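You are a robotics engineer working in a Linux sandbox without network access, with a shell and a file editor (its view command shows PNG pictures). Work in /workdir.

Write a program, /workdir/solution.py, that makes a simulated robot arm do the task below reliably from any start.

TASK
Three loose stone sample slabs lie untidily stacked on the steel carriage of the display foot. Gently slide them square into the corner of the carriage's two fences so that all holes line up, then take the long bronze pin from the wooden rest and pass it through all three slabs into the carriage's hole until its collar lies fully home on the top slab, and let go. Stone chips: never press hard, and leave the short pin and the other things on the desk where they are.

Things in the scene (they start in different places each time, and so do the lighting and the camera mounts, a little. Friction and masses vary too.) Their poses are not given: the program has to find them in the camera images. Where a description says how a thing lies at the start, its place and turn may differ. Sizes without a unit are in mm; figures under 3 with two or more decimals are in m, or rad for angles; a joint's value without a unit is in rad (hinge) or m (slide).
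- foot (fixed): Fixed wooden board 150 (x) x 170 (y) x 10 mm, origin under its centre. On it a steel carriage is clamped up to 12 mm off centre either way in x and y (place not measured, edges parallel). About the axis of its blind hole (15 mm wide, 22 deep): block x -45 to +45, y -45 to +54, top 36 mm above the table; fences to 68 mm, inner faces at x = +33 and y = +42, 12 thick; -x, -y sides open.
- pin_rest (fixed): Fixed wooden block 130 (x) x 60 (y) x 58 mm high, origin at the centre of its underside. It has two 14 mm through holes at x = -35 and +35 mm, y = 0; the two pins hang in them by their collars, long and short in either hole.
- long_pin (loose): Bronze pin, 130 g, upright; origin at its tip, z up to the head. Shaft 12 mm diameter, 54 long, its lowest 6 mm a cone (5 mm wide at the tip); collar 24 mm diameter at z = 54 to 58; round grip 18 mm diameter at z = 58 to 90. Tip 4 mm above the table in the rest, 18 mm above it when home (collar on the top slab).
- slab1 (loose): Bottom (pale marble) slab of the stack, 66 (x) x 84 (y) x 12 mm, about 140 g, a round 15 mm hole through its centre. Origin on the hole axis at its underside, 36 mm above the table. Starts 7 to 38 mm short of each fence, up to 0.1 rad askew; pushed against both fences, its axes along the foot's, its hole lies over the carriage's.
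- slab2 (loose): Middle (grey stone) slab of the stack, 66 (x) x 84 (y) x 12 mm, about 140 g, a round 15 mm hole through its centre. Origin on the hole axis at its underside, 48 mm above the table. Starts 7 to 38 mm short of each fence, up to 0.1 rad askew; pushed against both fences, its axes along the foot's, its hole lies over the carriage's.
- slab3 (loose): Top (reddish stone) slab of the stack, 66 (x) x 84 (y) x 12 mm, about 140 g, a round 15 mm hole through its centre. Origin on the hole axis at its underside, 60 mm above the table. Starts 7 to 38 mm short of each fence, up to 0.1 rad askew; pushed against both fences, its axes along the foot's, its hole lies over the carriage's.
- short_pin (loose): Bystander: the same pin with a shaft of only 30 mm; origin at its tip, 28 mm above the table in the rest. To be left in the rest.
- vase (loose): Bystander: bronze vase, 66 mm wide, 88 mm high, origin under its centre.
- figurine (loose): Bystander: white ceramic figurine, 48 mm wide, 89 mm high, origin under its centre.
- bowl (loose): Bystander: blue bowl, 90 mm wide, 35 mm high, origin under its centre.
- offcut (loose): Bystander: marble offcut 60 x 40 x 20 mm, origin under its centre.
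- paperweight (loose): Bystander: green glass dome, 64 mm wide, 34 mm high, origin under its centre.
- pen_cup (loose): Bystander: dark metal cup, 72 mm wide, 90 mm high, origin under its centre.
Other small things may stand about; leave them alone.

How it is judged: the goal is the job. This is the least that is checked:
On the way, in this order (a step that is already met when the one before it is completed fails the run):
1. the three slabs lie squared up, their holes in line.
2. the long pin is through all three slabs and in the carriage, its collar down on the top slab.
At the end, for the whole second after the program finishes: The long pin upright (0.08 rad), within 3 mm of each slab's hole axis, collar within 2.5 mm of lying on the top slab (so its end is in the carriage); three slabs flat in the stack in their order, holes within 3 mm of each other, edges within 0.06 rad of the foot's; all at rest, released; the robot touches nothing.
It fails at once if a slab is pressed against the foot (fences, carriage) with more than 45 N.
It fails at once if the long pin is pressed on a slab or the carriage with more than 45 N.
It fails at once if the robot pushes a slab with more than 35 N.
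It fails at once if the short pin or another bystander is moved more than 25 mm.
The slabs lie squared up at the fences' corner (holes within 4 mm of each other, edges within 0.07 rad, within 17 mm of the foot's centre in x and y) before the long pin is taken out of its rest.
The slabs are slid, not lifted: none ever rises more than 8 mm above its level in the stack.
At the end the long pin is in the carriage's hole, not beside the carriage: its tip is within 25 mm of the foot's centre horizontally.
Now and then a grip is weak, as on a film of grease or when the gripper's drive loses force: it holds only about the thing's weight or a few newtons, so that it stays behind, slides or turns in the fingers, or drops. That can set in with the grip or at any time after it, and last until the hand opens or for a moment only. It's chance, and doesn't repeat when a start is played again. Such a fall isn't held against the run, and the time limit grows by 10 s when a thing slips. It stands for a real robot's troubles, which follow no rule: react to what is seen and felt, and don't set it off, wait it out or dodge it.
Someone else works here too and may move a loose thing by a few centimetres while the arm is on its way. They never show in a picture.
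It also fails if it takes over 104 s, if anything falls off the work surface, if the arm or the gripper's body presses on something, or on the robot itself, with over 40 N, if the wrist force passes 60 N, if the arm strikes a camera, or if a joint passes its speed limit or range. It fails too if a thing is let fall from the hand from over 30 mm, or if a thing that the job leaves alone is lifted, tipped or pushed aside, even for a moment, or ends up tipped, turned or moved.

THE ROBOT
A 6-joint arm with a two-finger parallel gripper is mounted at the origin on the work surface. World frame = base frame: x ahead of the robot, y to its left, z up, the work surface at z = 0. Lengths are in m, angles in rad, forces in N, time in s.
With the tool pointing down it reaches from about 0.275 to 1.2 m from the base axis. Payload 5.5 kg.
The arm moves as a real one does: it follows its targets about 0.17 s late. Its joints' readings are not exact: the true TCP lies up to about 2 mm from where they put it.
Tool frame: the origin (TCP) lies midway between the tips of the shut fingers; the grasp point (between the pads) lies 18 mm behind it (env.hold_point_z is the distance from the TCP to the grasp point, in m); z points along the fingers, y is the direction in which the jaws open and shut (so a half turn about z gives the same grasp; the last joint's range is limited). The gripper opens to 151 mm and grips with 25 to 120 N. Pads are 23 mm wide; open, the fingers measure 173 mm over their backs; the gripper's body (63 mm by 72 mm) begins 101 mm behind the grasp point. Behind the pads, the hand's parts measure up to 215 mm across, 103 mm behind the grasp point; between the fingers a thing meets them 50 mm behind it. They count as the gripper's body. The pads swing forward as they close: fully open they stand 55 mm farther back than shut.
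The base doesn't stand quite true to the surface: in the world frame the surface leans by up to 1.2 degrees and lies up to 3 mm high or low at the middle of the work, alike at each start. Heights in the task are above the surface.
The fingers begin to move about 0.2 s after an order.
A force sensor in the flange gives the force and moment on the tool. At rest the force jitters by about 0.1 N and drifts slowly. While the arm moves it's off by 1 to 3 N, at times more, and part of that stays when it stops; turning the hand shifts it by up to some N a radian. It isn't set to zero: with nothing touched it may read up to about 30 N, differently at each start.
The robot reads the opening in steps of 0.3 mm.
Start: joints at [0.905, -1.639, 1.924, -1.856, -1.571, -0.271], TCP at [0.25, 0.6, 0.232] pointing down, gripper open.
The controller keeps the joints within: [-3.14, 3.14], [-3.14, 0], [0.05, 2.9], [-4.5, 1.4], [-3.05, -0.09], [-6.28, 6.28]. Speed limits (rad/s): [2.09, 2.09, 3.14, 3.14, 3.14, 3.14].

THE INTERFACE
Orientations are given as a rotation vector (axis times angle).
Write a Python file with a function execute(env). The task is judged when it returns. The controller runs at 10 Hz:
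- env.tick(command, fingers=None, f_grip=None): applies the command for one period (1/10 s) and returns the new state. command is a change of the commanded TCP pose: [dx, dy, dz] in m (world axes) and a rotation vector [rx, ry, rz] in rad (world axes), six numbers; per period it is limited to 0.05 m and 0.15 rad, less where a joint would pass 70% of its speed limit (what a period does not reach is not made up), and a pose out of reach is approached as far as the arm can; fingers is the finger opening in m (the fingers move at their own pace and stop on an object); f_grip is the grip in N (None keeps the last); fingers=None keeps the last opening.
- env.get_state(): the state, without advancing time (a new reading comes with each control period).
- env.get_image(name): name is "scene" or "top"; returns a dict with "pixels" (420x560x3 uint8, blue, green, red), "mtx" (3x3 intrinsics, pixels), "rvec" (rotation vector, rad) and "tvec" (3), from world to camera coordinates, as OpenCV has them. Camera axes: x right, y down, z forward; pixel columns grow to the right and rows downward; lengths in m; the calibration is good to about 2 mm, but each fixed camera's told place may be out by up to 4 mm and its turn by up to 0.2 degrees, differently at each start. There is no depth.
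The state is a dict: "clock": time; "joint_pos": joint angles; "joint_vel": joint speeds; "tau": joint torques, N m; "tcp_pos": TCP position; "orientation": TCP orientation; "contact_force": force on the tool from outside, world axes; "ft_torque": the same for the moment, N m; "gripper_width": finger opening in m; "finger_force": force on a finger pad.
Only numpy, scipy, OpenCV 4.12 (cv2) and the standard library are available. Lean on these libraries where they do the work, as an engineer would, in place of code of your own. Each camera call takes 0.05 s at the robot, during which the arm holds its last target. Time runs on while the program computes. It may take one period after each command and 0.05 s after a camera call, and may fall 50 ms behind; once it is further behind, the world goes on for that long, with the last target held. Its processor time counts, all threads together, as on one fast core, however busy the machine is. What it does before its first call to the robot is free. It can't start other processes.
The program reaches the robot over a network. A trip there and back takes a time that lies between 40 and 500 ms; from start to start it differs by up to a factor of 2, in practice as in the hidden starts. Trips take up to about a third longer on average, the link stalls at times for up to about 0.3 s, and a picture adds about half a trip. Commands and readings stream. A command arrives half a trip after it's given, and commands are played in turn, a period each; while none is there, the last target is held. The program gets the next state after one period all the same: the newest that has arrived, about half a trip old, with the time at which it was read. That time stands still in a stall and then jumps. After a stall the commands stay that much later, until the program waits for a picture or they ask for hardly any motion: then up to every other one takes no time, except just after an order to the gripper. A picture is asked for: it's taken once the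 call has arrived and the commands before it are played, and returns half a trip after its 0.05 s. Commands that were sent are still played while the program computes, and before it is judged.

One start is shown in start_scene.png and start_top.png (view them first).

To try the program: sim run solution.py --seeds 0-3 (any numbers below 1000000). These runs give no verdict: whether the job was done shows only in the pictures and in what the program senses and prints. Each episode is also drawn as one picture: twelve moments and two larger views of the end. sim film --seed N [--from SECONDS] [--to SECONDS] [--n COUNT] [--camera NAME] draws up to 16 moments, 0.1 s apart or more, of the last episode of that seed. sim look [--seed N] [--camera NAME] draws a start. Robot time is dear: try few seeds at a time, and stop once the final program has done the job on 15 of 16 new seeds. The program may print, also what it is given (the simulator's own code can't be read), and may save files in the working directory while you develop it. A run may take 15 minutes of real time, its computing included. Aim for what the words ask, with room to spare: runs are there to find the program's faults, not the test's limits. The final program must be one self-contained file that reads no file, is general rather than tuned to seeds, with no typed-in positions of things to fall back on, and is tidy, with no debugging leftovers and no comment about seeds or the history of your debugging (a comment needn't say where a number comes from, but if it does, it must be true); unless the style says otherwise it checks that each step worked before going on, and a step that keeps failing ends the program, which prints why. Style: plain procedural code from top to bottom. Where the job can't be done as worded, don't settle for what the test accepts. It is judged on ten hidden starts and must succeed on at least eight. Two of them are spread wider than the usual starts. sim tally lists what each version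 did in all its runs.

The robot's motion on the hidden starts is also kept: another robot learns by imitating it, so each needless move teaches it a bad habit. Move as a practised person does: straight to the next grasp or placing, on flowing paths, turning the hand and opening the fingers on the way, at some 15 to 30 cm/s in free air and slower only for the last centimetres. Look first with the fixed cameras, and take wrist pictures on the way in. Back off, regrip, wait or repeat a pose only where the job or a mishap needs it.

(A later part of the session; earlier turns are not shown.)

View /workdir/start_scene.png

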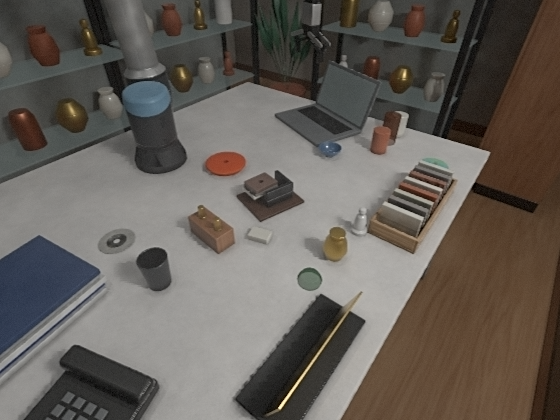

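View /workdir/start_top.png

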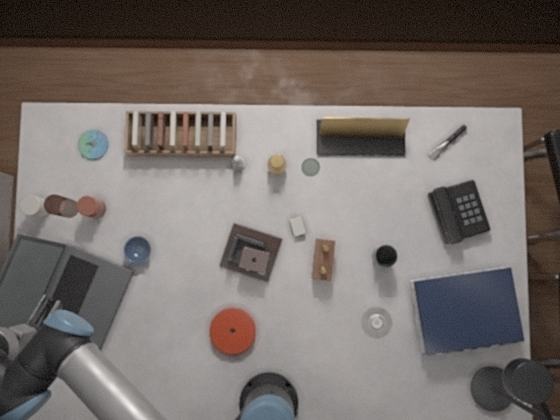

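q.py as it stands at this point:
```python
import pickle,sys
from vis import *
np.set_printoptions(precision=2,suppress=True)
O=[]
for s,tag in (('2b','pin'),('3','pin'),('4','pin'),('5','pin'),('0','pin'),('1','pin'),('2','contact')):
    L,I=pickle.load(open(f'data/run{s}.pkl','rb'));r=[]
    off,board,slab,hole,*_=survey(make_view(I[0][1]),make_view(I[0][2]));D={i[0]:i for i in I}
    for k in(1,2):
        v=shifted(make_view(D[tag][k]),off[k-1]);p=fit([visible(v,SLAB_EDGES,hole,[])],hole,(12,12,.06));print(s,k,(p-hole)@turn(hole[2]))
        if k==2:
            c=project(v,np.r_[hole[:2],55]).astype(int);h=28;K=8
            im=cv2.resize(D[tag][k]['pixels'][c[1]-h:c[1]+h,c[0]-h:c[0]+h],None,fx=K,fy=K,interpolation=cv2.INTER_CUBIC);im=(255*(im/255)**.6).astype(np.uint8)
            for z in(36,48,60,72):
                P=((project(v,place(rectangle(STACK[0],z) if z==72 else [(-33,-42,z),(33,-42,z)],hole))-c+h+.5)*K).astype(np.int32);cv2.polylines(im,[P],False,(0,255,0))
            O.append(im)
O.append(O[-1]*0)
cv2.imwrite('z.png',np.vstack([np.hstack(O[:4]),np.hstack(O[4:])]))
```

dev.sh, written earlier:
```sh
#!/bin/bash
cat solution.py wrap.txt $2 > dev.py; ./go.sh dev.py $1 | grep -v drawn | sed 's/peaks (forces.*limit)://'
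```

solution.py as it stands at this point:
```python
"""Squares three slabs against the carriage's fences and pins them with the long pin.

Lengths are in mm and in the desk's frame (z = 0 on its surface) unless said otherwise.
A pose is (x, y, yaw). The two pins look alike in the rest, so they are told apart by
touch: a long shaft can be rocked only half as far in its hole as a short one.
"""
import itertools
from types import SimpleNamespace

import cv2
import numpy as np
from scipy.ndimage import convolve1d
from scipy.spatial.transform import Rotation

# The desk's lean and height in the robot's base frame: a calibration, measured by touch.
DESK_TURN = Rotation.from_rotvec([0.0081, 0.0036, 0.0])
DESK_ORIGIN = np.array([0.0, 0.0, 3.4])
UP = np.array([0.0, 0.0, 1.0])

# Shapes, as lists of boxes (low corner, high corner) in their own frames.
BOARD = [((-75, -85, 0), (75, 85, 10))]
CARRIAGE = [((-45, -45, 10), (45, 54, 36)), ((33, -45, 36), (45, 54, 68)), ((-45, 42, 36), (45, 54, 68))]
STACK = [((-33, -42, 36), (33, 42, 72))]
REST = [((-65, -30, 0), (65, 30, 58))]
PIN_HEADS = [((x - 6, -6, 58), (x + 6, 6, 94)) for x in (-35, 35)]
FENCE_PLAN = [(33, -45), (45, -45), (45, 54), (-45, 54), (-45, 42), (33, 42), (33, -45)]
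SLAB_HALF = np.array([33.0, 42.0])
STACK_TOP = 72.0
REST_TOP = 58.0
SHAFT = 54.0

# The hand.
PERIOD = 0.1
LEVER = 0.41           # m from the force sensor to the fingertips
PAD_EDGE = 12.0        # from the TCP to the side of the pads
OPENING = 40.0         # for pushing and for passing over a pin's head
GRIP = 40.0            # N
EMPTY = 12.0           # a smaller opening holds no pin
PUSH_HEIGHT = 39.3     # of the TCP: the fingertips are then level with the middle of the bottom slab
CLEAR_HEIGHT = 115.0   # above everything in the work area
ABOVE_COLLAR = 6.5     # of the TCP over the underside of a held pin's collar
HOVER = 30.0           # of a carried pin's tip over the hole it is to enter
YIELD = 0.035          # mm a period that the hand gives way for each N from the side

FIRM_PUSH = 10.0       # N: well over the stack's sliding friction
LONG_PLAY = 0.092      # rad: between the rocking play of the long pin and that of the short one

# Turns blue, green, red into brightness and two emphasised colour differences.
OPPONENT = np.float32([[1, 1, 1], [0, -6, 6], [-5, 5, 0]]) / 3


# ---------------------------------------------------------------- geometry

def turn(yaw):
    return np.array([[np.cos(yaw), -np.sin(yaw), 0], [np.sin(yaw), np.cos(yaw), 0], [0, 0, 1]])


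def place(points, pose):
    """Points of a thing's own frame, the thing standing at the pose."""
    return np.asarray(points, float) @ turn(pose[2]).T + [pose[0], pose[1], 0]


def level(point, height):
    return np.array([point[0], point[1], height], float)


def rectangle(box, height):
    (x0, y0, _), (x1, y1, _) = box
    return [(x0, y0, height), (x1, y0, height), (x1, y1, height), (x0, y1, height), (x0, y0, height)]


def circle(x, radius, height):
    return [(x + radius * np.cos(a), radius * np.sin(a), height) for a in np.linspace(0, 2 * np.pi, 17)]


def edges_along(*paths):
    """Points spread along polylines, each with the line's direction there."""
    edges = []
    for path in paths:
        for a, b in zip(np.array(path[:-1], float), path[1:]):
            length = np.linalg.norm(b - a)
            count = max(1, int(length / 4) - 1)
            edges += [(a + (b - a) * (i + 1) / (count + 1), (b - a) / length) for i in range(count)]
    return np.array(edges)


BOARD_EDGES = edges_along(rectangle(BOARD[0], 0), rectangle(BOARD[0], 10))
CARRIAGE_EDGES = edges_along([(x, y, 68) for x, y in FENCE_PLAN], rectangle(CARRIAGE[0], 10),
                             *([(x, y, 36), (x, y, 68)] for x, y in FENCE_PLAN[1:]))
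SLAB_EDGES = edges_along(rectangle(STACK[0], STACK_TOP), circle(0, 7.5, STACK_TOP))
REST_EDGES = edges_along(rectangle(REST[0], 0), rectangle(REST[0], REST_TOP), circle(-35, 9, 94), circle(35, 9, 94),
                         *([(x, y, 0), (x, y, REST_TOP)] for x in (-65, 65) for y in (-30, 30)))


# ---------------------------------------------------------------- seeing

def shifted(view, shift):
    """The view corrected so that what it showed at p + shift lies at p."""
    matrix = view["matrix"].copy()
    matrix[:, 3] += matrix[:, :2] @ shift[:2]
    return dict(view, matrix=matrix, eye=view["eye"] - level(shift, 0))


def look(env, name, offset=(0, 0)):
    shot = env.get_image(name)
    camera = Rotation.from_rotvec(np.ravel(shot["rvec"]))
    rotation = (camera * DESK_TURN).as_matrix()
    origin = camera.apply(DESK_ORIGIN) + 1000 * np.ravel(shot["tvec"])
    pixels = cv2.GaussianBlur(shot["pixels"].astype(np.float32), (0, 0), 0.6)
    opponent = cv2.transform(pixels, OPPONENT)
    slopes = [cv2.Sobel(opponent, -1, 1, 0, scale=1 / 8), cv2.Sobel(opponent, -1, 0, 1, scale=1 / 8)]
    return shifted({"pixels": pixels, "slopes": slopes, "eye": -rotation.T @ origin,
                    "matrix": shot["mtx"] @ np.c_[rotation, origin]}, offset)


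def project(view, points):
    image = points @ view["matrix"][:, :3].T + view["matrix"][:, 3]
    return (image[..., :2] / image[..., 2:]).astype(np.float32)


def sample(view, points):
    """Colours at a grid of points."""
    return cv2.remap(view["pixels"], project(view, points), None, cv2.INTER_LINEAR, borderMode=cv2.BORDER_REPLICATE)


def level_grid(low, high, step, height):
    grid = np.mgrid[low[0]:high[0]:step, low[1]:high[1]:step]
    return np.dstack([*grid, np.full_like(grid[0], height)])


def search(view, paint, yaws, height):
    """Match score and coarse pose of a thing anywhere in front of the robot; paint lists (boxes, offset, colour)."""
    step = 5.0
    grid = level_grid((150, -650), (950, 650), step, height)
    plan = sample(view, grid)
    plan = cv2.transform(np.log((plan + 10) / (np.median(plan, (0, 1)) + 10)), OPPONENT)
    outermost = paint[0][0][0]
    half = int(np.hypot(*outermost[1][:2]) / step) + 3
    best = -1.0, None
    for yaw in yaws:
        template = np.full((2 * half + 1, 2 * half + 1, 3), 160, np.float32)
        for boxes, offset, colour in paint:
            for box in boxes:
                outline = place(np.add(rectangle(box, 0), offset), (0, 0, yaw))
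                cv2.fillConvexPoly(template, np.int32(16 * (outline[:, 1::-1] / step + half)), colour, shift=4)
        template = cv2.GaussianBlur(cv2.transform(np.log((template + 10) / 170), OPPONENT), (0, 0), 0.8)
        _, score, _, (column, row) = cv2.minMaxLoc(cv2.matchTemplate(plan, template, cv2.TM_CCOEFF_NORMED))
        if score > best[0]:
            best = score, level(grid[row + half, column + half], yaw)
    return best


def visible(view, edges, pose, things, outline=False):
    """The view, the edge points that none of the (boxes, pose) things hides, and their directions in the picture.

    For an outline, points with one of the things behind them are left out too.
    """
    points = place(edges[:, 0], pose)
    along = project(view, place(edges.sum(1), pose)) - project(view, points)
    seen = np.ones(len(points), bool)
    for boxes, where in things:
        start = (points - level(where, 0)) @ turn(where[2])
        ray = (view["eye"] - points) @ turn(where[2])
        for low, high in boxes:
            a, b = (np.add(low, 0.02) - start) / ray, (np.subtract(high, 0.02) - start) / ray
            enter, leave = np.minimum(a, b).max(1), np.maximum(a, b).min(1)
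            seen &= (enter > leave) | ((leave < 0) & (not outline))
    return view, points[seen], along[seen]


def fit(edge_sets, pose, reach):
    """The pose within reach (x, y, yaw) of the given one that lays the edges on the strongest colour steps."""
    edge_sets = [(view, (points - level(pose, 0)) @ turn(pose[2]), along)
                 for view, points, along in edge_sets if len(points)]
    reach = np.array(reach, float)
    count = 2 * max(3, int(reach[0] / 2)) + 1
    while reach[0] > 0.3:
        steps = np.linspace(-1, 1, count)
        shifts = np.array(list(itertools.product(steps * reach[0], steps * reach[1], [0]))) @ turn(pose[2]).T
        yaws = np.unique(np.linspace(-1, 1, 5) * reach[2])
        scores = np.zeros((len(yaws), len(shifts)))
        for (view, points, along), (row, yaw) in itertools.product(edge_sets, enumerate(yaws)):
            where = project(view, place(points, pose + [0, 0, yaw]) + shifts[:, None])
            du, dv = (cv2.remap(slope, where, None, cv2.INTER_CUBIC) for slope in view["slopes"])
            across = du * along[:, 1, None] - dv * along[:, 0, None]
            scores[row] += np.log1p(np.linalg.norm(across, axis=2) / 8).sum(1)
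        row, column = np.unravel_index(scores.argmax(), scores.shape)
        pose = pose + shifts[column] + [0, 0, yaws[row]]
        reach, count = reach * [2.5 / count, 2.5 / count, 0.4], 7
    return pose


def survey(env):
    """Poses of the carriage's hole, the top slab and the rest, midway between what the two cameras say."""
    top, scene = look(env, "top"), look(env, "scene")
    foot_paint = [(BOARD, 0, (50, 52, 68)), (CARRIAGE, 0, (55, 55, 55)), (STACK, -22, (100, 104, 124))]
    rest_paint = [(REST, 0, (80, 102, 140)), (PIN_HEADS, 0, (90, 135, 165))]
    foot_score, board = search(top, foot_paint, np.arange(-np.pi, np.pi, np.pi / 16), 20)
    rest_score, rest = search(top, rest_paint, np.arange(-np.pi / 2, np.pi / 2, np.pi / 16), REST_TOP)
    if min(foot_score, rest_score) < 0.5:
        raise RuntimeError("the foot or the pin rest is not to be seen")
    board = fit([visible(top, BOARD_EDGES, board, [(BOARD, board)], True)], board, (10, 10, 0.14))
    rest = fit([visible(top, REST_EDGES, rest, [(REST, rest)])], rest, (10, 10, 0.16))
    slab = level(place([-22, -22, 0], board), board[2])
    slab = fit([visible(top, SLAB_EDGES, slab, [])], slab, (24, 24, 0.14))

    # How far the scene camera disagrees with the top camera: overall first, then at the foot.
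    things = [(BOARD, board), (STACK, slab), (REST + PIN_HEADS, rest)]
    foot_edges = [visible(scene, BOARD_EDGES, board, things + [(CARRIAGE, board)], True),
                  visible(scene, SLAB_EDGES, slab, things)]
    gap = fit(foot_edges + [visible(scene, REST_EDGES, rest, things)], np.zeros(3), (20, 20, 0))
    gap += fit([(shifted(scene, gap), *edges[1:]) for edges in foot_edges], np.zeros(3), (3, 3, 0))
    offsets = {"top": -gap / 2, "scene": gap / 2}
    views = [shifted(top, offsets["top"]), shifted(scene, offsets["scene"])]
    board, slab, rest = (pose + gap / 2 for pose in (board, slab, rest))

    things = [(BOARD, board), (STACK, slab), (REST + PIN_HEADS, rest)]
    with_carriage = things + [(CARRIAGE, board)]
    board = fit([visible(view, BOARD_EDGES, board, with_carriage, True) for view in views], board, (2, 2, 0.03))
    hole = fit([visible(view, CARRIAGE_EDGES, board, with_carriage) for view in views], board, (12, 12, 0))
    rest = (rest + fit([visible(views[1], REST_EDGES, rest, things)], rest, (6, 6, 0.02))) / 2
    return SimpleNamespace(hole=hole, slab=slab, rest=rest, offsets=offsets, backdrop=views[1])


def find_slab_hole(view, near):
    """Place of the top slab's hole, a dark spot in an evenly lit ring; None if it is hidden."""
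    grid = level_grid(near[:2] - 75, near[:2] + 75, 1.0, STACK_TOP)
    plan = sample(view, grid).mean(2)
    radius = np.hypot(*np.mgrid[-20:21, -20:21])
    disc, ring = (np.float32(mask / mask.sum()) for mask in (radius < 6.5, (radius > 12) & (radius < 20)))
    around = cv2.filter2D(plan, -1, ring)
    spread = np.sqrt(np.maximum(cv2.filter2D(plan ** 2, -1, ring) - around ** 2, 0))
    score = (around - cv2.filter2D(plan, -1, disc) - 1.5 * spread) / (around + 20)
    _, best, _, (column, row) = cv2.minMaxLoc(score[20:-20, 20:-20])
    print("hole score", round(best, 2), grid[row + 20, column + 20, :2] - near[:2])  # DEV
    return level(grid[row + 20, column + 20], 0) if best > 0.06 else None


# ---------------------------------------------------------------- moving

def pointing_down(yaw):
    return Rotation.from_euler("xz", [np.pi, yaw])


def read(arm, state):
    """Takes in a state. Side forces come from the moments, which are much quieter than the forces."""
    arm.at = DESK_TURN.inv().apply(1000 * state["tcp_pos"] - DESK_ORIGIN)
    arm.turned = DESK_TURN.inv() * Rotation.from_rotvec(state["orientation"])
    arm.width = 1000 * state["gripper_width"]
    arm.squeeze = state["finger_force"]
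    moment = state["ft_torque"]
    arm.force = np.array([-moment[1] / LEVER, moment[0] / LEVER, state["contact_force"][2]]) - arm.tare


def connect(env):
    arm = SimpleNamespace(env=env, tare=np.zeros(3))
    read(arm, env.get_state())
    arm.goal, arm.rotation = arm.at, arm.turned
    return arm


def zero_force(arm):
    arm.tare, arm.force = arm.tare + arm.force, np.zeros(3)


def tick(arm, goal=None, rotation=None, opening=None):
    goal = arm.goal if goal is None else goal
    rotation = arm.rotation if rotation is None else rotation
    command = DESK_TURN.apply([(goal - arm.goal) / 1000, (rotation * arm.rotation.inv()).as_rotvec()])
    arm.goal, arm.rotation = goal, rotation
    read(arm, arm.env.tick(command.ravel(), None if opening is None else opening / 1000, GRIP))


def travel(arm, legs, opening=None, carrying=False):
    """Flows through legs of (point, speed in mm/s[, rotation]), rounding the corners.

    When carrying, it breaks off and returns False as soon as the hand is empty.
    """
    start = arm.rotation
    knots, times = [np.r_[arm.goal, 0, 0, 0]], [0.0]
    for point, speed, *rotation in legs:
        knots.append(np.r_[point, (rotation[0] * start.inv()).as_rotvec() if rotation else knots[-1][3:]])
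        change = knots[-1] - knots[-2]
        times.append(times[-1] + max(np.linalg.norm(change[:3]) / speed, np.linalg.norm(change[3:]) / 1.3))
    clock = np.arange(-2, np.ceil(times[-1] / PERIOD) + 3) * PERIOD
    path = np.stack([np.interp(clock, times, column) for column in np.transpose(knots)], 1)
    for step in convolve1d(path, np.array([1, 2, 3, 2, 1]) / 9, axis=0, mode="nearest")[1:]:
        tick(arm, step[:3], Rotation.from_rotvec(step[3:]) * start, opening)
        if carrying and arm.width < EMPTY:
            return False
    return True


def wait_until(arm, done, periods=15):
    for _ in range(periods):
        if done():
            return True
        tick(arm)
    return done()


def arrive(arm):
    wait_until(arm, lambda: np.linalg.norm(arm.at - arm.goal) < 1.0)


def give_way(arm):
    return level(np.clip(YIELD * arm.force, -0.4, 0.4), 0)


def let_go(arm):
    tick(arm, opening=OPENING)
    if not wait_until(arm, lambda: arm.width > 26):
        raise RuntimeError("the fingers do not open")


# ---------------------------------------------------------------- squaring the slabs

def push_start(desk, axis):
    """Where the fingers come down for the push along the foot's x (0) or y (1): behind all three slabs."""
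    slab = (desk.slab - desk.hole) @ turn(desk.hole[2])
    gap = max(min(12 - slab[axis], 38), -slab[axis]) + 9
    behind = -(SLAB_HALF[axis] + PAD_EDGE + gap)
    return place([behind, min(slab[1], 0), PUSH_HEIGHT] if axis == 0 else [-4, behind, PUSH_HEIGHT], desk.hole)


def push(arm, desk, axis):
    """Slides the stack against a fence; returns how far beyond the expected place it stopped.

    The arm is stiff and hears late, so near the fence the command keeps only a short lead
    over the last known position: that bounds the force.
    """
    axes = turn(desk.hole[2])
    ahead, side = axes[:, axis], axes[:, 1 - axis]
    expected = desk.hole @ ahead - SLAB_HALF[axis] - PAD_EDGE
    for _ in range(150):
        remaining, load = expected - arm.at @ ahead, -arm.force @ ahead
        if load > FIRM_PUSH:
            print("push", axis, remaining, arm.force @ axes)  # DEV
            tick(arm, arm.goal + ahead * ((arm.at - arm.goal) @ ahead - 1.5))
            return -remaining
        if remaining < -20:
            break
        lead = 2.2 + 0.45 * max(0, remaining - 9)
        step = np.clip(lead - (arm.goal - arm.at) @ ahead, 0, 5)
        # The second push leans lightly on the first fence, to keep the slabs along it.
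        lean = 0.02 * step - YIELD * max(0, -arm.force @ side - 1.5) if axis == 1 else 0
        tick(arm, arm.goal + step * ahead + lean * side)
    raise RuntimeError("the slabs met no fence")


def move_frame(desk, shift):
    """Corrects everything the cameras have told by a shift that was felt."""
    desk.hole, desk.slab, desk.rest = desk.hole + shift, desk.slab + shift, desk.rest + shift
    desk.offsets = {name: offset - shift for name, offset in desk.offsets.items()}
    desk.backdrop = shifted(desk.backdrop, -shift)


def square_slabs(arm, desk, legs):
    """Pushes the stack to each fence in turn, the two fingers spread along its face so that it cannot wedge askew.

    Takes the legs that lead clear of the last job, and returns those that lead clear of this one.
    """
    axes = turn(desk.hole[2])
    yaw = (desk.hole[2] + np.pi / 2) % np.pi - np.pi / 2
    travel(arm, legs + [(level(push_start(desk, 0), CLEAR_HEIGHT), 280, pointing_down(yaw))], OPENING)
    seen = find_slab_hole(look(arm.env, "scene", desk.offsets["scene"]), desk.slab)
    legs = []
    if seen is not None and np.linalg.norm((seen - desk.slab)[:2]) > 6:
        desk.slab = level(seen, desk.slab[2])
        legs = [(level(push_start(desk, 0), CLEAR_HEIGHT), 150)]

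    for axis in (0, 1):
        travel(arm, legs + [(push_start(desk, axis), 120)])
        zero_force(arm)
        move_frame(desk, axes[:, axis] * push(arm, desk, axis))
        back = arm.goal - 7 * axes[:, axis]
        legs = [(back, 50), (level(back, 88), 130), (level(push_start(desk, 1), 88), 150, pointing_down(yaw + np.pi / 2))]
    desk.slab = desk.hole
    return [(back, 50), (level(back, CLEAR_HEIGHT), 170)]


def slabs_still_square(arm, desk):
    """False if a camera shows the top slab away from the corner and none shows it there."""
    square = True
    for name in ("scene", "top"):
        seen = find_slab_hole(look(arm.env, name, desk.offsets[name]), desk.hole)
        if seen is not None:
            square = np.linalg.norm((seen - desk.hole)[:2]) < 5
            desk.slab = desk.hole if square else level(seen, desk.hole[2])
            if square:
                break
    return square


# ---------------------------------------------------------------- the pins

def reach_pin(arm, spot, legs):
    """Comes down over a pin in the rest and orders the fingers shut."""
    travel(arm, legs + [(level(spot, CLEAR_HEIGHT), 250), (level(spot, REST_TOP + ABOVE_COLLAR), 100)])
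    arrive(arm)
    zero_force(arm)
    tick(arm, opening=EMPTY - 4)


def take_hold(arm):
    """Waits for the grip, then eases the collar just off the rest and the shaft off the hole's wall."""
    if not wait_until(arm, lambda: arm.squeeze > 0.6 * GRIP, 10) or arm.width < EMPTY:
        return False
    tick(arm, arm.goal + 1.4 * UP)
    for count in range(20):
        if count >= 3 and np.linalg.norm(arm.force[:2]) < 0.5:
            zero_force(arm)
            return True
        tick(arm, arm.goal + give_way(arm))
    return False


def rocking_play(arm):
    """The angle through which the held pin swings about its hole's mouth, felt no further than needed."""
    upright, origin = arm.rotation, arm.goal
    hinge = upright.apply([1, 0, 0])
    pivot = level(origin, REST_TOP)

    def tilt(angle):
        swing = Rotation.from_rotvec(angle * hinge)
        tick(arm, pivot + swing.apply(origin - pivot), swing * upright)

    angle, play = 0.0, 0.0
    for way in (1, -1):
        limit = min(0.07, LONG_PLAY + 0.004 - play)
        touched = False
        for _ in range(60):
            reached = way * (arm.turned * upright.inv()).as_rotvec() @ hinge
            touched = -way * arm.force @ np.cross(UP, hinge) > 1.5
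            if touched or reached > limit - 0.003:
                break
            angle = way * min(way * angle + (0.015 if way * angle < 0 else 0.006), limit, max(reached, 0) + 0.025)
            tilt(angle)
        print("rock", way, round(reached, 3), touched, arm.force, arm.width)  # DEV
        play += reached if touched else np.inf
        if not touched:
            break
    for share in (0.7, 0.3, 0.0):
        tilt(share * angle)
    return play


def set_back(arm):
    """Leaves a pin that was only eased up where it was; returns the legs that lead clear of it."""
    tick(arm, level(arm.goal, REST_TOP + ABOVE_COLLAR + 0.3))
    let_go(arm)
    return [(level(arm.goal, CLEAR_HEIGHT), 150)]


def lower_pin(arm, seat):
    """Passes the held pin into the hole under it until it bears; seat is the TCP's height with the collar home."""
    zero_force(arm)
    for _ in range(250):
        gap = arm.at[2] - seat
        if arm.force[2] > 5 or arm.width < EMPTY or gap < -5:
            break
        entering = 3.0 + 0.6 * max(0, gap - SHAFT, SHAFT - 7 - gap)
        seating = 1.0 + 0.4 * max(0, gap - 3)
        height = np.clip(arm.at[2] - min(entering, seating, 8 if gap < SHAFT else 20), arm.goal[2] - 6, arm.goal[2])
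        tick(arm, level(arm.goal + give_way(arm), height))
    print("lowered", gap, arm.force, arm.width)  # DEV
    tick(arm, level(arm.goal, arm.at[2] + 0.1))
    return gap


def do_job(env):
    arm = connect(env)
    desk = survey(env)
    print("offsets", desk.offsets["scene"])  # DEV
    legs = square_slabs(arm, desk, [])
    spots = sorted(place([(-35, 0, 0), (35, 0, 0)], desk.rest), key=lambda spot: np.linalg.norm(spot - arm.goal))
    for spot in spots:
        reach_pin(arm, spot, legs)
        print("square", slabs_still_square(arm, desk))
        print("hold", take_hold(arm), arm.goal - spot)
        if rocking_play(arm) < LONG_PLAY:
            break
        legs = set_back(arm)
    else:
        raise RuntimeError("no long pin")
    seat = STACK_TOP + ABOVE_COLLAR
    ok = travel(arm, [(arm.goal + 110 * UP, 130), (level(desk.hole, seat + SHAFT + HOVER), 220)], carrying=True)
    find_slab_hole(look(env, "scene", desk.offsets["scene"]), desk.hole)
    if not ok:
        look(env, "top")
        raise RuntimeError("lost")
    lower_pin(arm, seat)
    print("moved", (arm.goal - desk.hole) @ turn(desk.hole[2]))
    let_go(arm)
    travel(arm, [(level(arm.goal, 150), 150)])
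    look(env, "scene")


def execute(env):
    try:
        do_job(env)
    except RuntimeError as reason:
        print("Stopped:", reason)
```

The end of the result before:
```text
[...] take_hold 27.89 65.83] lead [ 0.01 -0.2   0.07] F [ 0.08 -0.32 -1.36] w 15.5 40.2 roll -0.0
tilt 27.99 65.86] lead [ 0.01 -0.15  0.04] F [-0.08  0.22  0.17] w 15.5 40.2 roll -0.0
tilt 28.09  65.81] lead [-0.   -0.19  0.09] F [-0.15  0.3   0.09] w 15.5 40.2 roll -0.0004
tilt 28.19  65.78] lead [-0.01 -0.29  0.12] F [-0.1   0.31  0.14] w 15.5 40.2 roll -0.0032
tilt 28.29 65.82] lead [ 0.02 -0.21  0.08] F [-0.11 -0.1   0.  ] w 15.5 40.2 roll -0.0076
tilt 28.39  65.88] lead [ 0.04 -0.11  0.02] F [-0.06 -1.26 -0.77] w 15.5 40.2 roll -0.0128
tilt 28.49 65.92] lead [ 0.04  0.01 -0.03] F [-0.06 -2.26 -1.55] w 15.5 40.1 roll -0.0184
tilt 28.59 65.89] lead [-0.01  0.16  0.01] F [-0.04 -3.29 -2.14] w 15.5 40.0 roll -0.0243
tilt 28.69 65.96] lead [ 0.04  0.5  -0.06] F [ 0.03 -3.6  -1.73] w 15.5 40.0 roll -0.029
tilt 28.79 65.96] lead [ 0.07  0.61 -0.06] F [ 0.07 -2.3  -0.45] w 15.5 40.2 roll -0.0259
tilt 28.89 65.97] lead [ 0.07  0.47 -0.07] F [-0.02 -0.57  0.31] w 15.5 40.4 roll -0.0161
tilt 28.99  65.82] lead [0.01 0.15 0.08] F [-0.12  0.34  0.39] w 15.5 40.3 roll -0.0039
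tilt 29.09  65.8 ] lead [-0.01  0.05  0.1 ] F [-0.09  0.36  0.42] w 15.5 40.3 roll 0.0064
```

```bash
cd /workdir; cat > q.py <<'E'
import pickle,sys
from solution import *
np.set_printoptions(precision=2,suppress=True)
class E:
    def __init__(s,im):s.im=im
    def get_image(s,n):return s.im
O=[]
for s in sys.argv[1:]:
    L,I=pickle.load(open(f'data/run{s}.pkl','rb'));r=[]
    for n,im,arm,d,t in I[-2:]:
        off=d['offsets']['scene'];v=look(E(im),0,off);b=look(E(I[1][1]),0,off);h=d['hole']
        to=level(v['eye']-h,0);ac=np.cross(UP,to/np.linalg.norm(to))
        Z,U=np.mgrid[180:50:-1.,-30:31.];G=level(h,0)+Z[...,None]*UP+U[...,None]*ac
        p=sample(v,G);q=sample(b,G)
        Y=lambda p:(p[...,1]-p[...,0])/(p.mean(2)+20)
        y=Y(p);print(s,y.max(),np.median(y),Y(q).max())
        for a in(p*1.3,np.dstack([y*500]*3)):
            a=cv2.resize(a.clip(0,255).astype(np.uint8),None,fx=5,fy=5)
            for z in(72,108,arm[0][2]-60.5):cv2.line(a,(100,int((180.5-z)*5)),(200,int((180.5-z)*5)),(0,255,0))
            r.append(a)
    O.append(np.hstack(r))
cv2.imwrite('z.png',np.vstack(O))
E
python3 q.py 1 3 4
```

View /workdir/z.png

```text
1 0.35326338 0.047685415 0.0849573
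1 0.3587697 0.0263236 0.0849573
3 0.33602628 0.074905366 0.10469698
3 0.38472006 0.07212281 0.10469698
4 0.20340142 0.051993363 0.0569578
4 0.25392082 0.04356394 0.0569578
```

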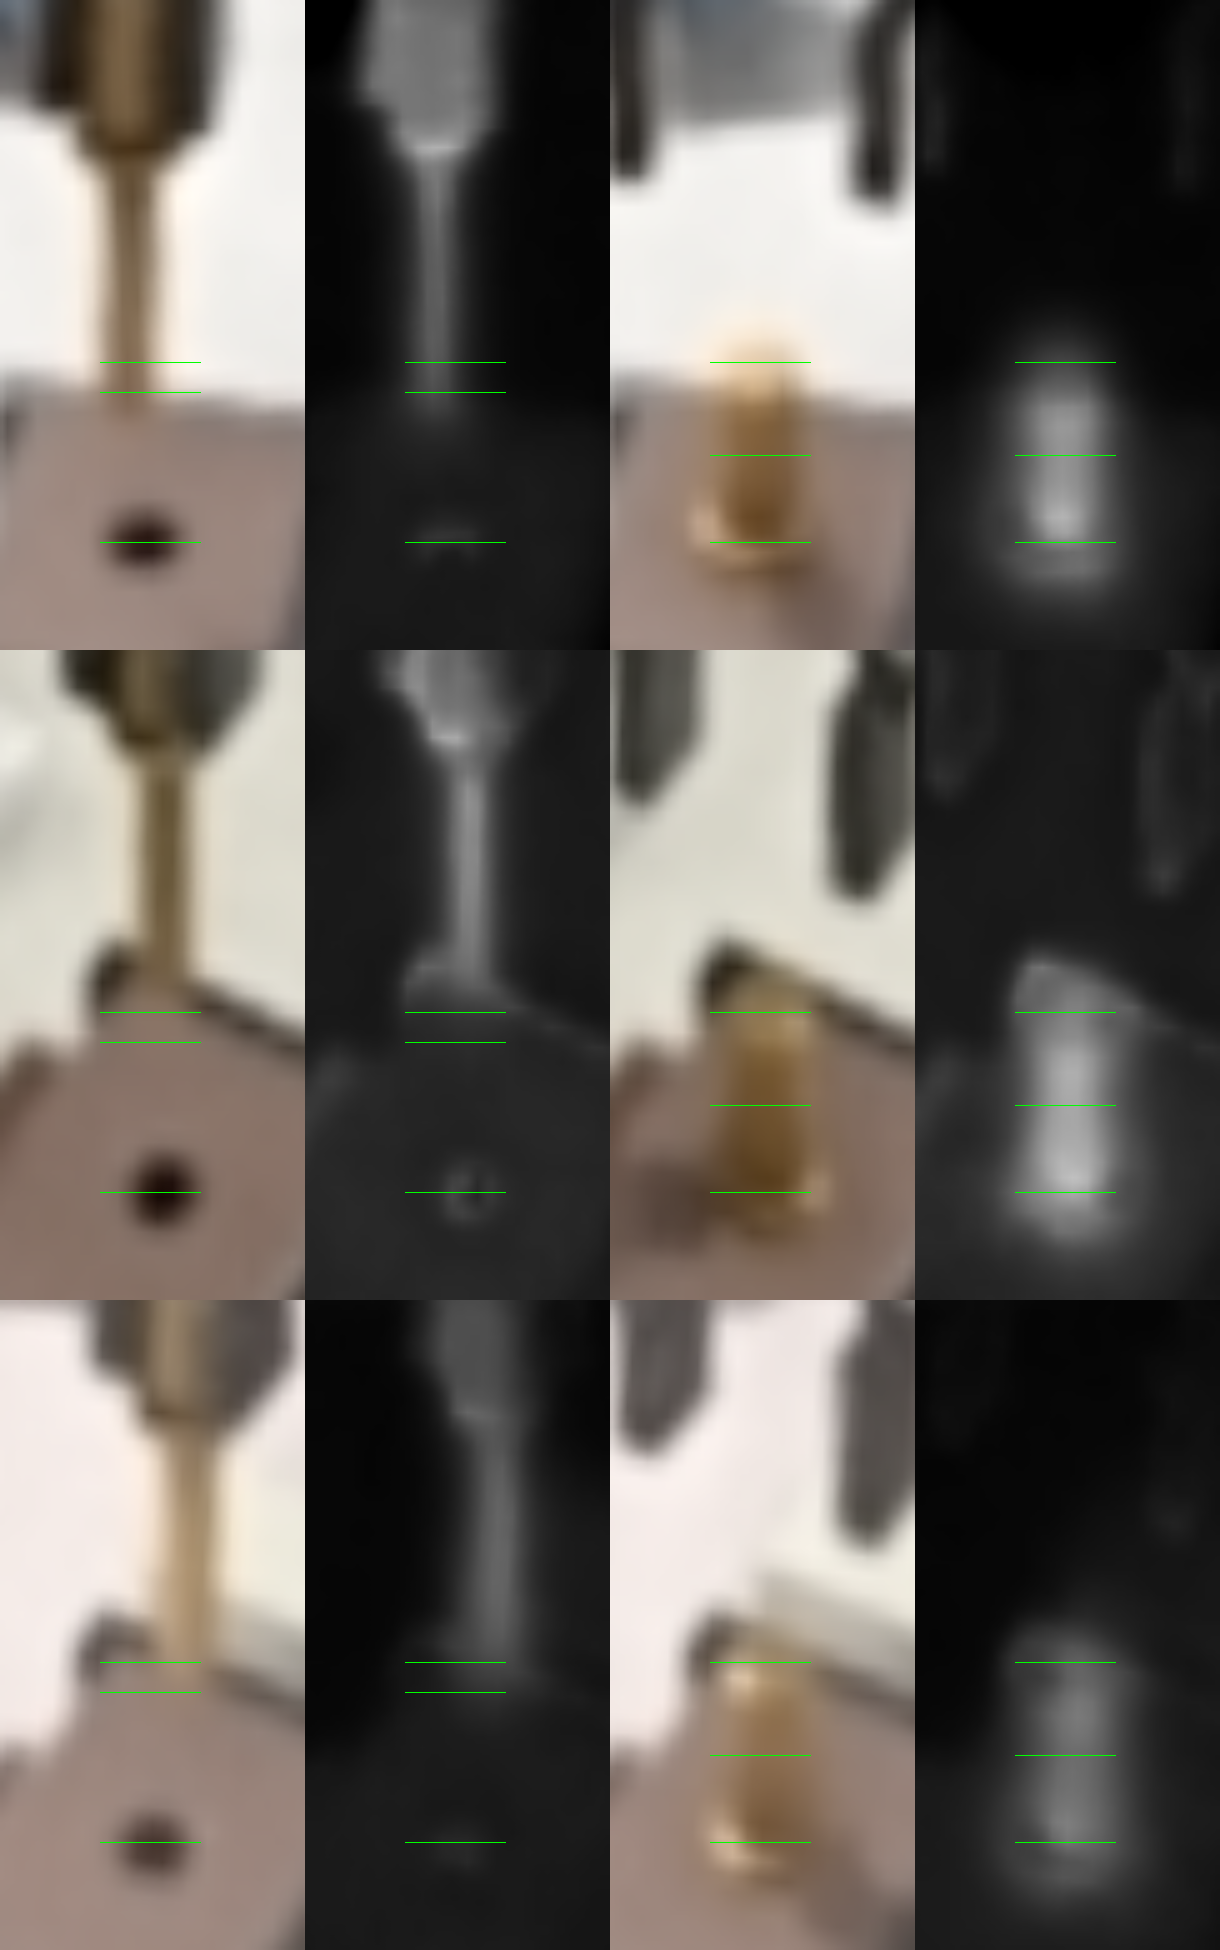

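```bash
cd /workdir; python3 - <<'E'
s=open('solution.py').read()
s=s.replace('''

# ---------------------------------------------------------------- moving
''','''

def bronze_plan(view, spot, heights):
    """How much yellower than their sides the points of an upright strip are, and the strip's direction.

    The strip faces the camera, stands on the spot and is sampled from -12 to 12 mm across.
    """
    across = np.cross(UP, view["eye"] - spot)
    across /= np.linalg.norm(across)
    grid = level(spot, 0) + heights[:, None, None] * UP + np.arange(-28, 29)[:, None] * across
    colours = sample(view, grid) / np.median(sample(view, level_grid((300, -300), (750, 300), 15.0, 0)), (0, 1))
    yellow = cv2.blur(colours[..., 1] - colours[..., 0], (5, 3))
    return yellow[:, 16:-16] - (yellow[:, :-32] + yellow[:, 32:]) / 2, across


def pin_stands(view, spot, base):
    """Whether a pin's head stands at the spot, its collar at the height given."""
    plan, _ = bronze_plan(view, spot, base + np.arange(0.0, 70))
    along = plan.max(1)
    print("stands", along[12:34].mean(), along[52:62].mean())  # DEV
    return along[12:34].mean() > 0.04 and along[52:62].mean() < 0.5 * along[12:34].mean()


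def find_tip(view, expected):
    """How far the held pin's tip is from where it is expected, across the view and downward; None if unclear."""
    drops = np.arange(-25.0, 36)
    plan, across = bronze_plan(view, expected, expected[2] - drops)
    along = plan.max(1)
    shaft = np.median(along[:15])
    ends = np.flatnonzero((along < 0.5 * shaft) & (drops > -10))
    if shaft < 0.03 or not len(ends):
        return None
    aside = plan[ends[0] - 16:ends[0] - 3].sum(0).argmax() - 12
    print("tip", shaft, aside, drops[ends[0]])  # DEV
    return aside * across - drops[ends[0]] * UP


# ---------------------------------------------------------------- moving
''')
s=s.replace('''def travel(arm, legs, opening=None, carrying=False):
    """Flows through legs of (point, speed in mm/s[, rotation]), rounding the corners.

    When carrying, it breaks off and returns False as soon as the hand is empty.
    """''','''def travel(arm, legs, opening=None, stop=lambda: False):
    """Flows through legs of (point, speed in mm/s[, rotation]), rounding the corners; False if it was stopped."""''')
s=s.replace("if carrying and arm.width < EMPTY:","if stop():")
s=s.replace(', backdrop=views[1])',')').replace('    desk.backdrop = shifted(desk.backdrop, -shift)\n','')
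s=s.replace('''YIELD =''','''HAND_SAG = 9.3         # N of apparent side force for each radian that the hand's weight is tilted
YIELD =''')
s=s[:s.index('def reach_pin')]+'''def grip_is_firm(arm):
    return arm.squeeze > 0.6 * GRIP and arm.width > EMPTY


def clear_of(arm):
    return [(level(arm.goal, max(arm.goal[2], CLEAR_HEIGHT + 5)), 150)]


def close_on_pin(arm, spot, legs):
    """Comes down over a pin in the rest, unless already there, and orders the fingers shut."""
    way_in = [(level(spot, CLEAR_HEIGHT), 250)] if np.linalg.norm((arm.goal - spot)[:2]) > 8 else []
    travel(arm, (legs if way_in else []) + way_in + [(level(spot, REST_TOP + ABOVE_COLLAR), 100)])
    arrive(arm)
    zero_force(arm)
    tick(arm, opening=EMPTY - 4)


def take_hold(arm):
    """Waits for the grip, then eases the collar just off the rest and the shaft off the hole's wall."""
    if not wait_until(arm, lambda: grip_is_firm(arm), 10):
        return False
    tick(arm, arm.goal + 1.4 * UP)
    for count in range(25):
        if not grip_is_firm(arm):
            break
        if count >= 3 and np.linalg.norm(arm.force[:2]) < 0.6:
            return True
        tick(arm, arm.goal + give_way(arm))
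    return False


def rocking_play(arm):
    """The angle through which the held pin swings about its hole's mouth, felt no further than needed.

    Infinite if that is more than a long pin's; None if the grip failed meanwhile.
    """
    upright, origin = arm.rotation, arm.goal
    hinge = upright.apply([1, 0, 0])
    pivot = level(origin, REST_TOP)

    def tilt(angle):
        swing = Rotation.from_rotvec(angle * hinge)
        tick(arm, pivot + swing.apply(origin - pivot), swing * upright)

    angle, play, firm = 0.0, 0.0, True
    for way in (1, -1):
        limit = min(0.068, LONG_PLAY - play)
        for _ in range(60):
            reached = way * (arm.turned * upright.inv()).as_rotvec() @ hinge
            load = -way * arm.force @ np.cross(UP, hinge) - HAND_SAG * reached
            firm = firm and grip_is_firm(arm)
            if load > 1.2 or reached > limit - 0.002 or not firm:
                break
            angle = way * min(way * angle + (0.02 if way * angle < 0 else 0.006), limit, max(reached, 0) + 0.025)
            tilt(angle)
        print("rock", way, round(reached, 3), round(load, 2), firm)  # DEV
        play += reached if load > 1.2 else np.inf
        if play > LONG_PLAY or not firm:
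            break
    for share in (0.6, 0.25, 0.0):
        tilt(share * angle)
    return play if firm else None


def set_back(arm):
    """Leaves a pin that was only eased up where it was."""
    tick(arm, level(arm.goal, REST_TOP + ABOVE_COLLAR + 0.3))
    let_go(arm)


def lower_pin(arm, top, slid, doubt=0.0):
    """Passes the held pin into the hole under it until it bears; returns the collar's height over the hole's top.

    The pin hangs lower in the fingers than it was gripped by slid, and perhaps by as much as doubt more.
    """
    zero_force(arm)
    for _ in range(300):
        gap = arm.at[2] - ABOVE_COLLAR - slid - top
        if arm.force[2] > 5 or arm.width < EMPTY or gap + slid < -1.5:
            break
        entering = 3.0 + 0.6 * max(0, gap - doubt - SHAFT, SHAFT - 7 - gap)
        seating = 1.0 + 0.4 * max(0, gap - doubt - 3)
        lead = min(entering, seating, 8 if gap < SHAFT else 20)
        tick(arm, level(arm.goal + give_way(arm), np.clip(arm.at[2] - lead, arm.goal[2] - 6, arm.goal[2])))
    print("lowered", round(gap, 2), arm.force, arm.width, arm.squeeze)  # DEV
    tick(arm, level(arm.goal, arm.at[2] + 0.1))
    return gap


def hover_over(spot, top):
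    return level(spot, top + ABOVE_COLLAR + SHAFT + HOVER)


def aim_pin(arm, view, hole):
    """Brings the tip of the hovering pin over the hole; returns how far it has slid, and the doubt about that."""
    tip = arm.goal - (ABOVE_COLLAR + SHAFT) * UP
    error = find_tip(view, tip)
    if error is None:
        return 0.0, 25.0
    across = np.cross(UP, view["eye"] - tip)
    across /= np.linalg.norm(across)
    miss = (tip + error - hole) @ across
    print("miss", round(miss, 1))  # DEV
    # The pads centre the pin between them: it can only be out along their width.
    pad_width = arm.rotation.apply([1, 0, 0])
    if abs(miss) > 3 and abs(pad_width @ across) > 0.4:
        travel(arm, [(arm.goal - pad_width * miss / (pad_width @ across), 40)])
    return max(0.0, -error[2]), 0.0


def insert_pin(arm, desk):
    """From the hover over the stack, passes the pin home; False if the way is not clear and it is still held."""
    for _ in range(2):
        arrive(arm)
        view = look(arm.env, "scene", desk.offsets["scene"])
        seen = find_slab_hole(view, desk.hole)
        if seen is not None and np.linalg.norm((seen - desk.hole)[:2]) > 6:
            desk.slab = level(seen, desk.hole[2])
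            break
        slid, doubt = aim_pin(arm, view, level(desk.hole, 0) if seen is None else seen)
        # Once the tip is in the carriage, only the collar can bear.
        if lower_pin(arm, STACK_TOP, slid, doubt) < 12 or arm.width < EMPTY:
            return True
        print("The pin bore on something early; drawing it out to look.")
        if not travel(arm, [(hover_over(arm.goal, STACK_TOP), 80)], stop=lambda: arm.width < EMPTY):
            return True
    return False


def carry_pin(arm, desk, spot):
    """Takes the held pin from the rest to the stack and lets go; False if that was broken off."""
    def slipping():
        over_rest = np.linalg.norm((arm.goal - spot)[:2]) < 3
        return arm.width < EMPTY or (over_rest and not grip_is_firm(arm))

    if not travel(arm, [(hover_over(spot, STACK_TOP + 12), 130), (hover_over(desk.hole, STACK_TOP), 220)], stop=slipping):
        print("The grip failed on the way.")
        if arm.width > EMPTY:
            lower_pin(arm, REST_TOP, 0.0, 25.0)
    elif not insert_pin(arm, desk):
        print("The holes are not in line; taking the pin back.")
        travel(arm, [(hover_over(arm.goal, STACK_TOP + 12), 130), (hover_over(spot, REST_TOP + 12), 220)])
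        arrive(arm)
        lower_pin(arm, REST_TOP, *aim_pin(arm, look(arm.env, "scene", desk.offsets["scene"]), spot))
        desk.square = False
    let_go(arm)


def do_job(env):
    arm = connect(env)
    desk = survey(env)
    desk.square, legs = False, []
    side, known_long = None, False

    for _ in range(7):
        if not desk.square:
            legs = square_slabs(arm, desk, legs)
        spots = place([(-35, 0, 0), (35, 0, 0)], desk.rest)
        if side is None:
            side = np.linalg.norm(spots - arm.goal, axis=1).argmin()

        # Grip a pin; the slabs are checked while the fingers close.
        close_on_pin(arm, spots[side], legs)
        desk.square = slabs_still_square(arm, desk)
        held = desk.square and take_hold(arm)
        print("centred", (arm.goal - spots[side]) @ turn(desk.hole[2]))  # DEV
        if held and not known_long:
            play = rocking_play(arm)
            held = play is not None
            known_long = held and play <= LONG_PLAY
        if not (held and known_long):
            print("That is the short pin." if held else "No firm grip." if desk.square else "The slabs are not square.")
            set_back(arm)
            side, legs = 1 - side if held else side, clear_of(arm)
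            continue

        carry_pin(arm, desk, arm.goal)
        print("moved", (arm.goal - desk.hole) @ turn(desk.hole[2]))  # DEV
        travel(arm, [(level(arm.goal, max(arm.goal[2], 150)), 150)])
        view = look(env, "scene", desk.offsets["scene"])
        if pin_stands(view, level(desk.hole, 0), STACK_TOP):
            print("The slabs are pinned.")
            return
        if not pin_stands(view, spots[side], REST_TOP):
            look(env, "top")  # DEV
            raise RuntimeError("the pin is neither home nor in the rest")
        legs = []
    raise RuntimeError("too many tries")


def execute(env):
    try:
        do_job(env)
    except RuntimeError as reason:
        print("Stopped:", reason)
'''
s=s.replace('''    """Takes the held pin from the rest to the stack and lets go; False if that was broken off."""''','''    """Takes the held pin from the rest to the stack, or back into the rest if that goes wrong, and lets go."""''')
open('solution.py','w').write(s)
E
./dev.sh 5-12
```

```text
seed 5: ran (33.59 s, 0.42 s of it while the program computed)
   {'wrist_N': 17.61, 'joint_speed': 0.45}
  printed:
    hole score 0.48 [ 0. -1.]
    push 0 1.1161367254310903 [-10.17  -0.63   8.44]
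    push 1 -0.5105539283266012 [ -3.34 -10.17   6.43]
    hole score 0.46 [-1.  1.]
    centred [ 0.67  0.02 65.9 ]
    rock 1 0.014 1.75 True
    rock -1 0.056 1.51 True
    hole score 0.45 [-2.  1.]
    tip 0.11663541 -2 1.0
    miss -0.9
    lowered -0.76 [-2.64  0.41  8.93] 15.456 41.31992169013336
    moved [ 0.07  0.09 79.  ]
    stands 0.15800762 0.008472507
    The slabs are pinned.
seed 6: ran (39.3 s, 0.41 s of it while the program computed)
   {'wrist_N': 19.08, 'joint_speed': 0.43}
  printed:
    hole score 0.28 [0. 0.]
    push 0 -1.0999472743898195 [-10.51  -0.64   9.07]
    push 1 -1.0230021964181901 [ -2.93 -10.79   2.96]
    hole score 0.41 [ 1. -1.]
    centred [-0.05  0.   65.9 ]
    rock 1 0.067 -0.05 True
    That is the short pin.
    hole score 0.42 [ 1. -1.]
    centred [-0.06 -0.   65.9 ]
    rock 1 0.038 1.8 True
    rock -1 0.03 2.06 True
    hole score 0.41 [ 1. -1.]
    tip 0.15421386 1 1.0
    miss 1.0
    lowered -0.88 [-2.54  0.97  7.44] 15.456 41.05212192282238
    moved [-0.06  0.1  78.81]
    stands 0.13218471 0.0069889105
    The slabs are pinned.
seed 7: ran (39.08 s, 0.39 s of it while the program computed)
   {'wrist_N': 20.08, 'joint_speed': 0.45}
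  printed:
    hole score 0.23 [0. 0.]
    push 0 -0.2561551522229024 [-11.64  -0.17  11.02]
    push 1 2.5325052065692546 [ -2.04 -10.83   5.45]
    hole score 0.28 [ 1. -1.]
    centred [-0.14  0.04 65.9 ]
    rock 1 0.048 1.42 True
    rock -1 0.043 -0.02 True
    That is the short pin.
    hole score 0.27 [ 1. -1.]
    centred [-0.12  0.06 65.9 ]
    rock 1 0.025 1.63 True
    rock -1 0.043 2.08 True
    hole score 0.26 [ 1. -2.]
    tip 0.11835891 0 1.0
    miss 0.3
    lowered -0.78 [-2.06  0.05  6.39] 15.456 40.82661039049526
    moved [-0.07 -0.07 79.01]
    stands 0.11105153 0.0055262567
    The slabs are pinned.
seed 8: ran (83.21 s, 0.4 s of it while the program computed)
   {'wrist_N': 21.47, 'joint_speed': 0.41}
  printed:
    hole score 0.25 [ 1. -2.]
    push 0 6.170486908928808 [-12.11  -0.25  10.7 ]
    push 1 -0.8759517693299586 [ -3.32 -10.1   -0.62]
    hole score 0.35 [ 0. -4.]
    centred [ 1.2  -0.03 65.9 ]
    rock 1 0.032 1.52 True
    rock -1 0.06 -0.0 True
    That is the short pin.
    hole score 0.35 [ 0. -4.]
    centred [ 1.22 -0.04 65.9 ]
    rock 1 0.02 1.93 True
    rock -1 0.052 1.46 True
    hole score 0.35 [ 0. -4.]
    tip 0.13015774 -2 -2.0
    miss 0.9
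    lowered 12.99 [0.73 0.2  7.56] 15.456 41.63281027944322
    The pin bore on something early; drawing it out to look.
    hole score 0.36 [-1. -2.]
    tip 0.14281502 -2 -1.0
    miss -0.0
    lowered 12.28 [1.32 1.71 7.51] 15.456 41.72751733887708
    The pin bore on something early; drawing it out to look.
    The holes are not in line; taking the pin back.
    tip 0.09913272 -2 2.0
    miss -2.0
    lowered -1.51 [-5.32  0.32 12.04] 15.456 42.49364989442256
    moved [ -3.17 328.41  64.77]
    stands 0.007839067 0.0034773666
    stands 0.09280372 0.0026554323
    hole score 0.25 [-2. -2.]
    push 0 -2.4682098488783026 [-13.     0.99   9.  ]
    push 1 -3.321725964727591 [ -3.27 -10.32  -0.41]
    hole score 0.34 [0. 0.]
    centred [-0.09  0.03 65.9 ]
    hole score 0.35 [0. 0.]
    tip 0.13435832 -1 -2.0
    miss -1.0
    lowered 0.19 [-1.23  0.46  5.19] 15.456 39.97854642453632
    moved [-0.02  0.03 78.47]
    stands 0.10844379 0.0027486263
    The slabs are pinned.
seed 9: ran (32.03 s, 0.4 s of it while the program computed)
   {'wrist_N': 17.59, 'joint_speed': 0.44}
  printed:
    hole score 0.41 [0. 0.]
    push 0 1.1881425359035802 [-10.06  -1.24   6.89]
    push 1 2.735014911309335 [ -4.75 -12.66   7.59]
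    hole score 0.43 [0. 0.]
    centred [-0.04  0.06 65.9 ]
    rock 1 0.051 1.82 True
    rock -1 0.013 1.35 True
    hole score 0.42 [0. 0.]
    tip 0.111461185 0 -1.0
    miss -0.0
    lowered 0.13 [-2.57 -0.38  7.39] 15.456 40.975626502821285
    moved [-0.13 -0.14 78.54]
    stands 0.15178412 0.009971456
    The slabs are pinned.
seed 10: ran (46.02 s, 0.37 s of it while the program computed)
   {'wrist_N': 14.04, 'joint_speed': 0.43}
  printed:
    hole score 0.45 [ 0. -1.]
    push 0 4.015505561381815 [-10.29  -0.65   9.87]
    push 1 3.461940488116518 [ -1.75 -10.84   3.44]
    hole score 0.33 [ 0. -1.]
    centred [ 1.91 -0.   65.9 ]
    rock 1 0.032 1.34 True
    rock -1 0.058 0.69 True
    That is the short pin.
    hole score 0.4 [ 0. -1.]
    centred [ 2.14  0.   65.9 ]
    rock 1 0.026 1.77 True
    rock -1 0.043 1.35 True
    hole score 0.48 [-1. -1.]
    tip 0.12667097 -1 -2.0
    miss 0.4
    lowered 13.24 [-0.9  -0.71  5.73] 15.456 42.019432405245425
    The pin bore on something early; drawing it out to look.
    hole score 0.48 [-1. -1.]
    tip 0.13047688 -1 -2.0
    miss 0.4
    lowered 0.83 [-2.04  0.79  7.14] 15.456 42.30756474146801
    moved [ 1.46 -0.93 79.74]
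    stands 0.18051492 0.04142869
    The slabs are pinned.
seed 11: ran (43.22 s, 0.42 s of it while the program computed)
   {'wrist_N': 19.21, 'joint_speed': 0.47}
  printed:
    hole score 0.42 [0. 0.]
    push 0 -4.275286035583804 [-10.25   1.26   8.57]
    push 1 -3.5696870605733295 [ -3.02 -10.19   0.86]
    hole score 0.57 [2. 0.]
    centred [-0.06 -0.03 65.9 ]
    rock 1 0.067 -0.01 True
    That is the short pin.
    hole score 0.56 [2. 0.]
    centred [-0.02  0.   65.9 ]
    rock 1 0.049 1.9 True
    rock -1 0.018 1.32 True
    hole score 0.56 [2. 0.]
    tip 0.15660632 2 1.0
    miss 1.1
    lowered -0.58 [-1.19  1.23  6.12] 15.456 40.55349124170789
    moved [ 0.    0.16 79.35]
    stands 0.17638804 0.019445786
    The slabs are pinned.
seed 12: stopped at 19.93 s: the force at the wrist passed 60 N (19.93 s, 0.42 s of it while the program computed)
   {'wrist_N': 64.6, 'joint_speed': 0.46}
  printed:
    hole score 0.13 [ 1. -2.]
    push 0 -5.925330420141336 [-11.65  -0.05  12.61]
    push 1 -0.9725374045676176 [ -0.69 -10.32   6.41]
    hole score 0.13 [ 9. -3.]
8 run
```

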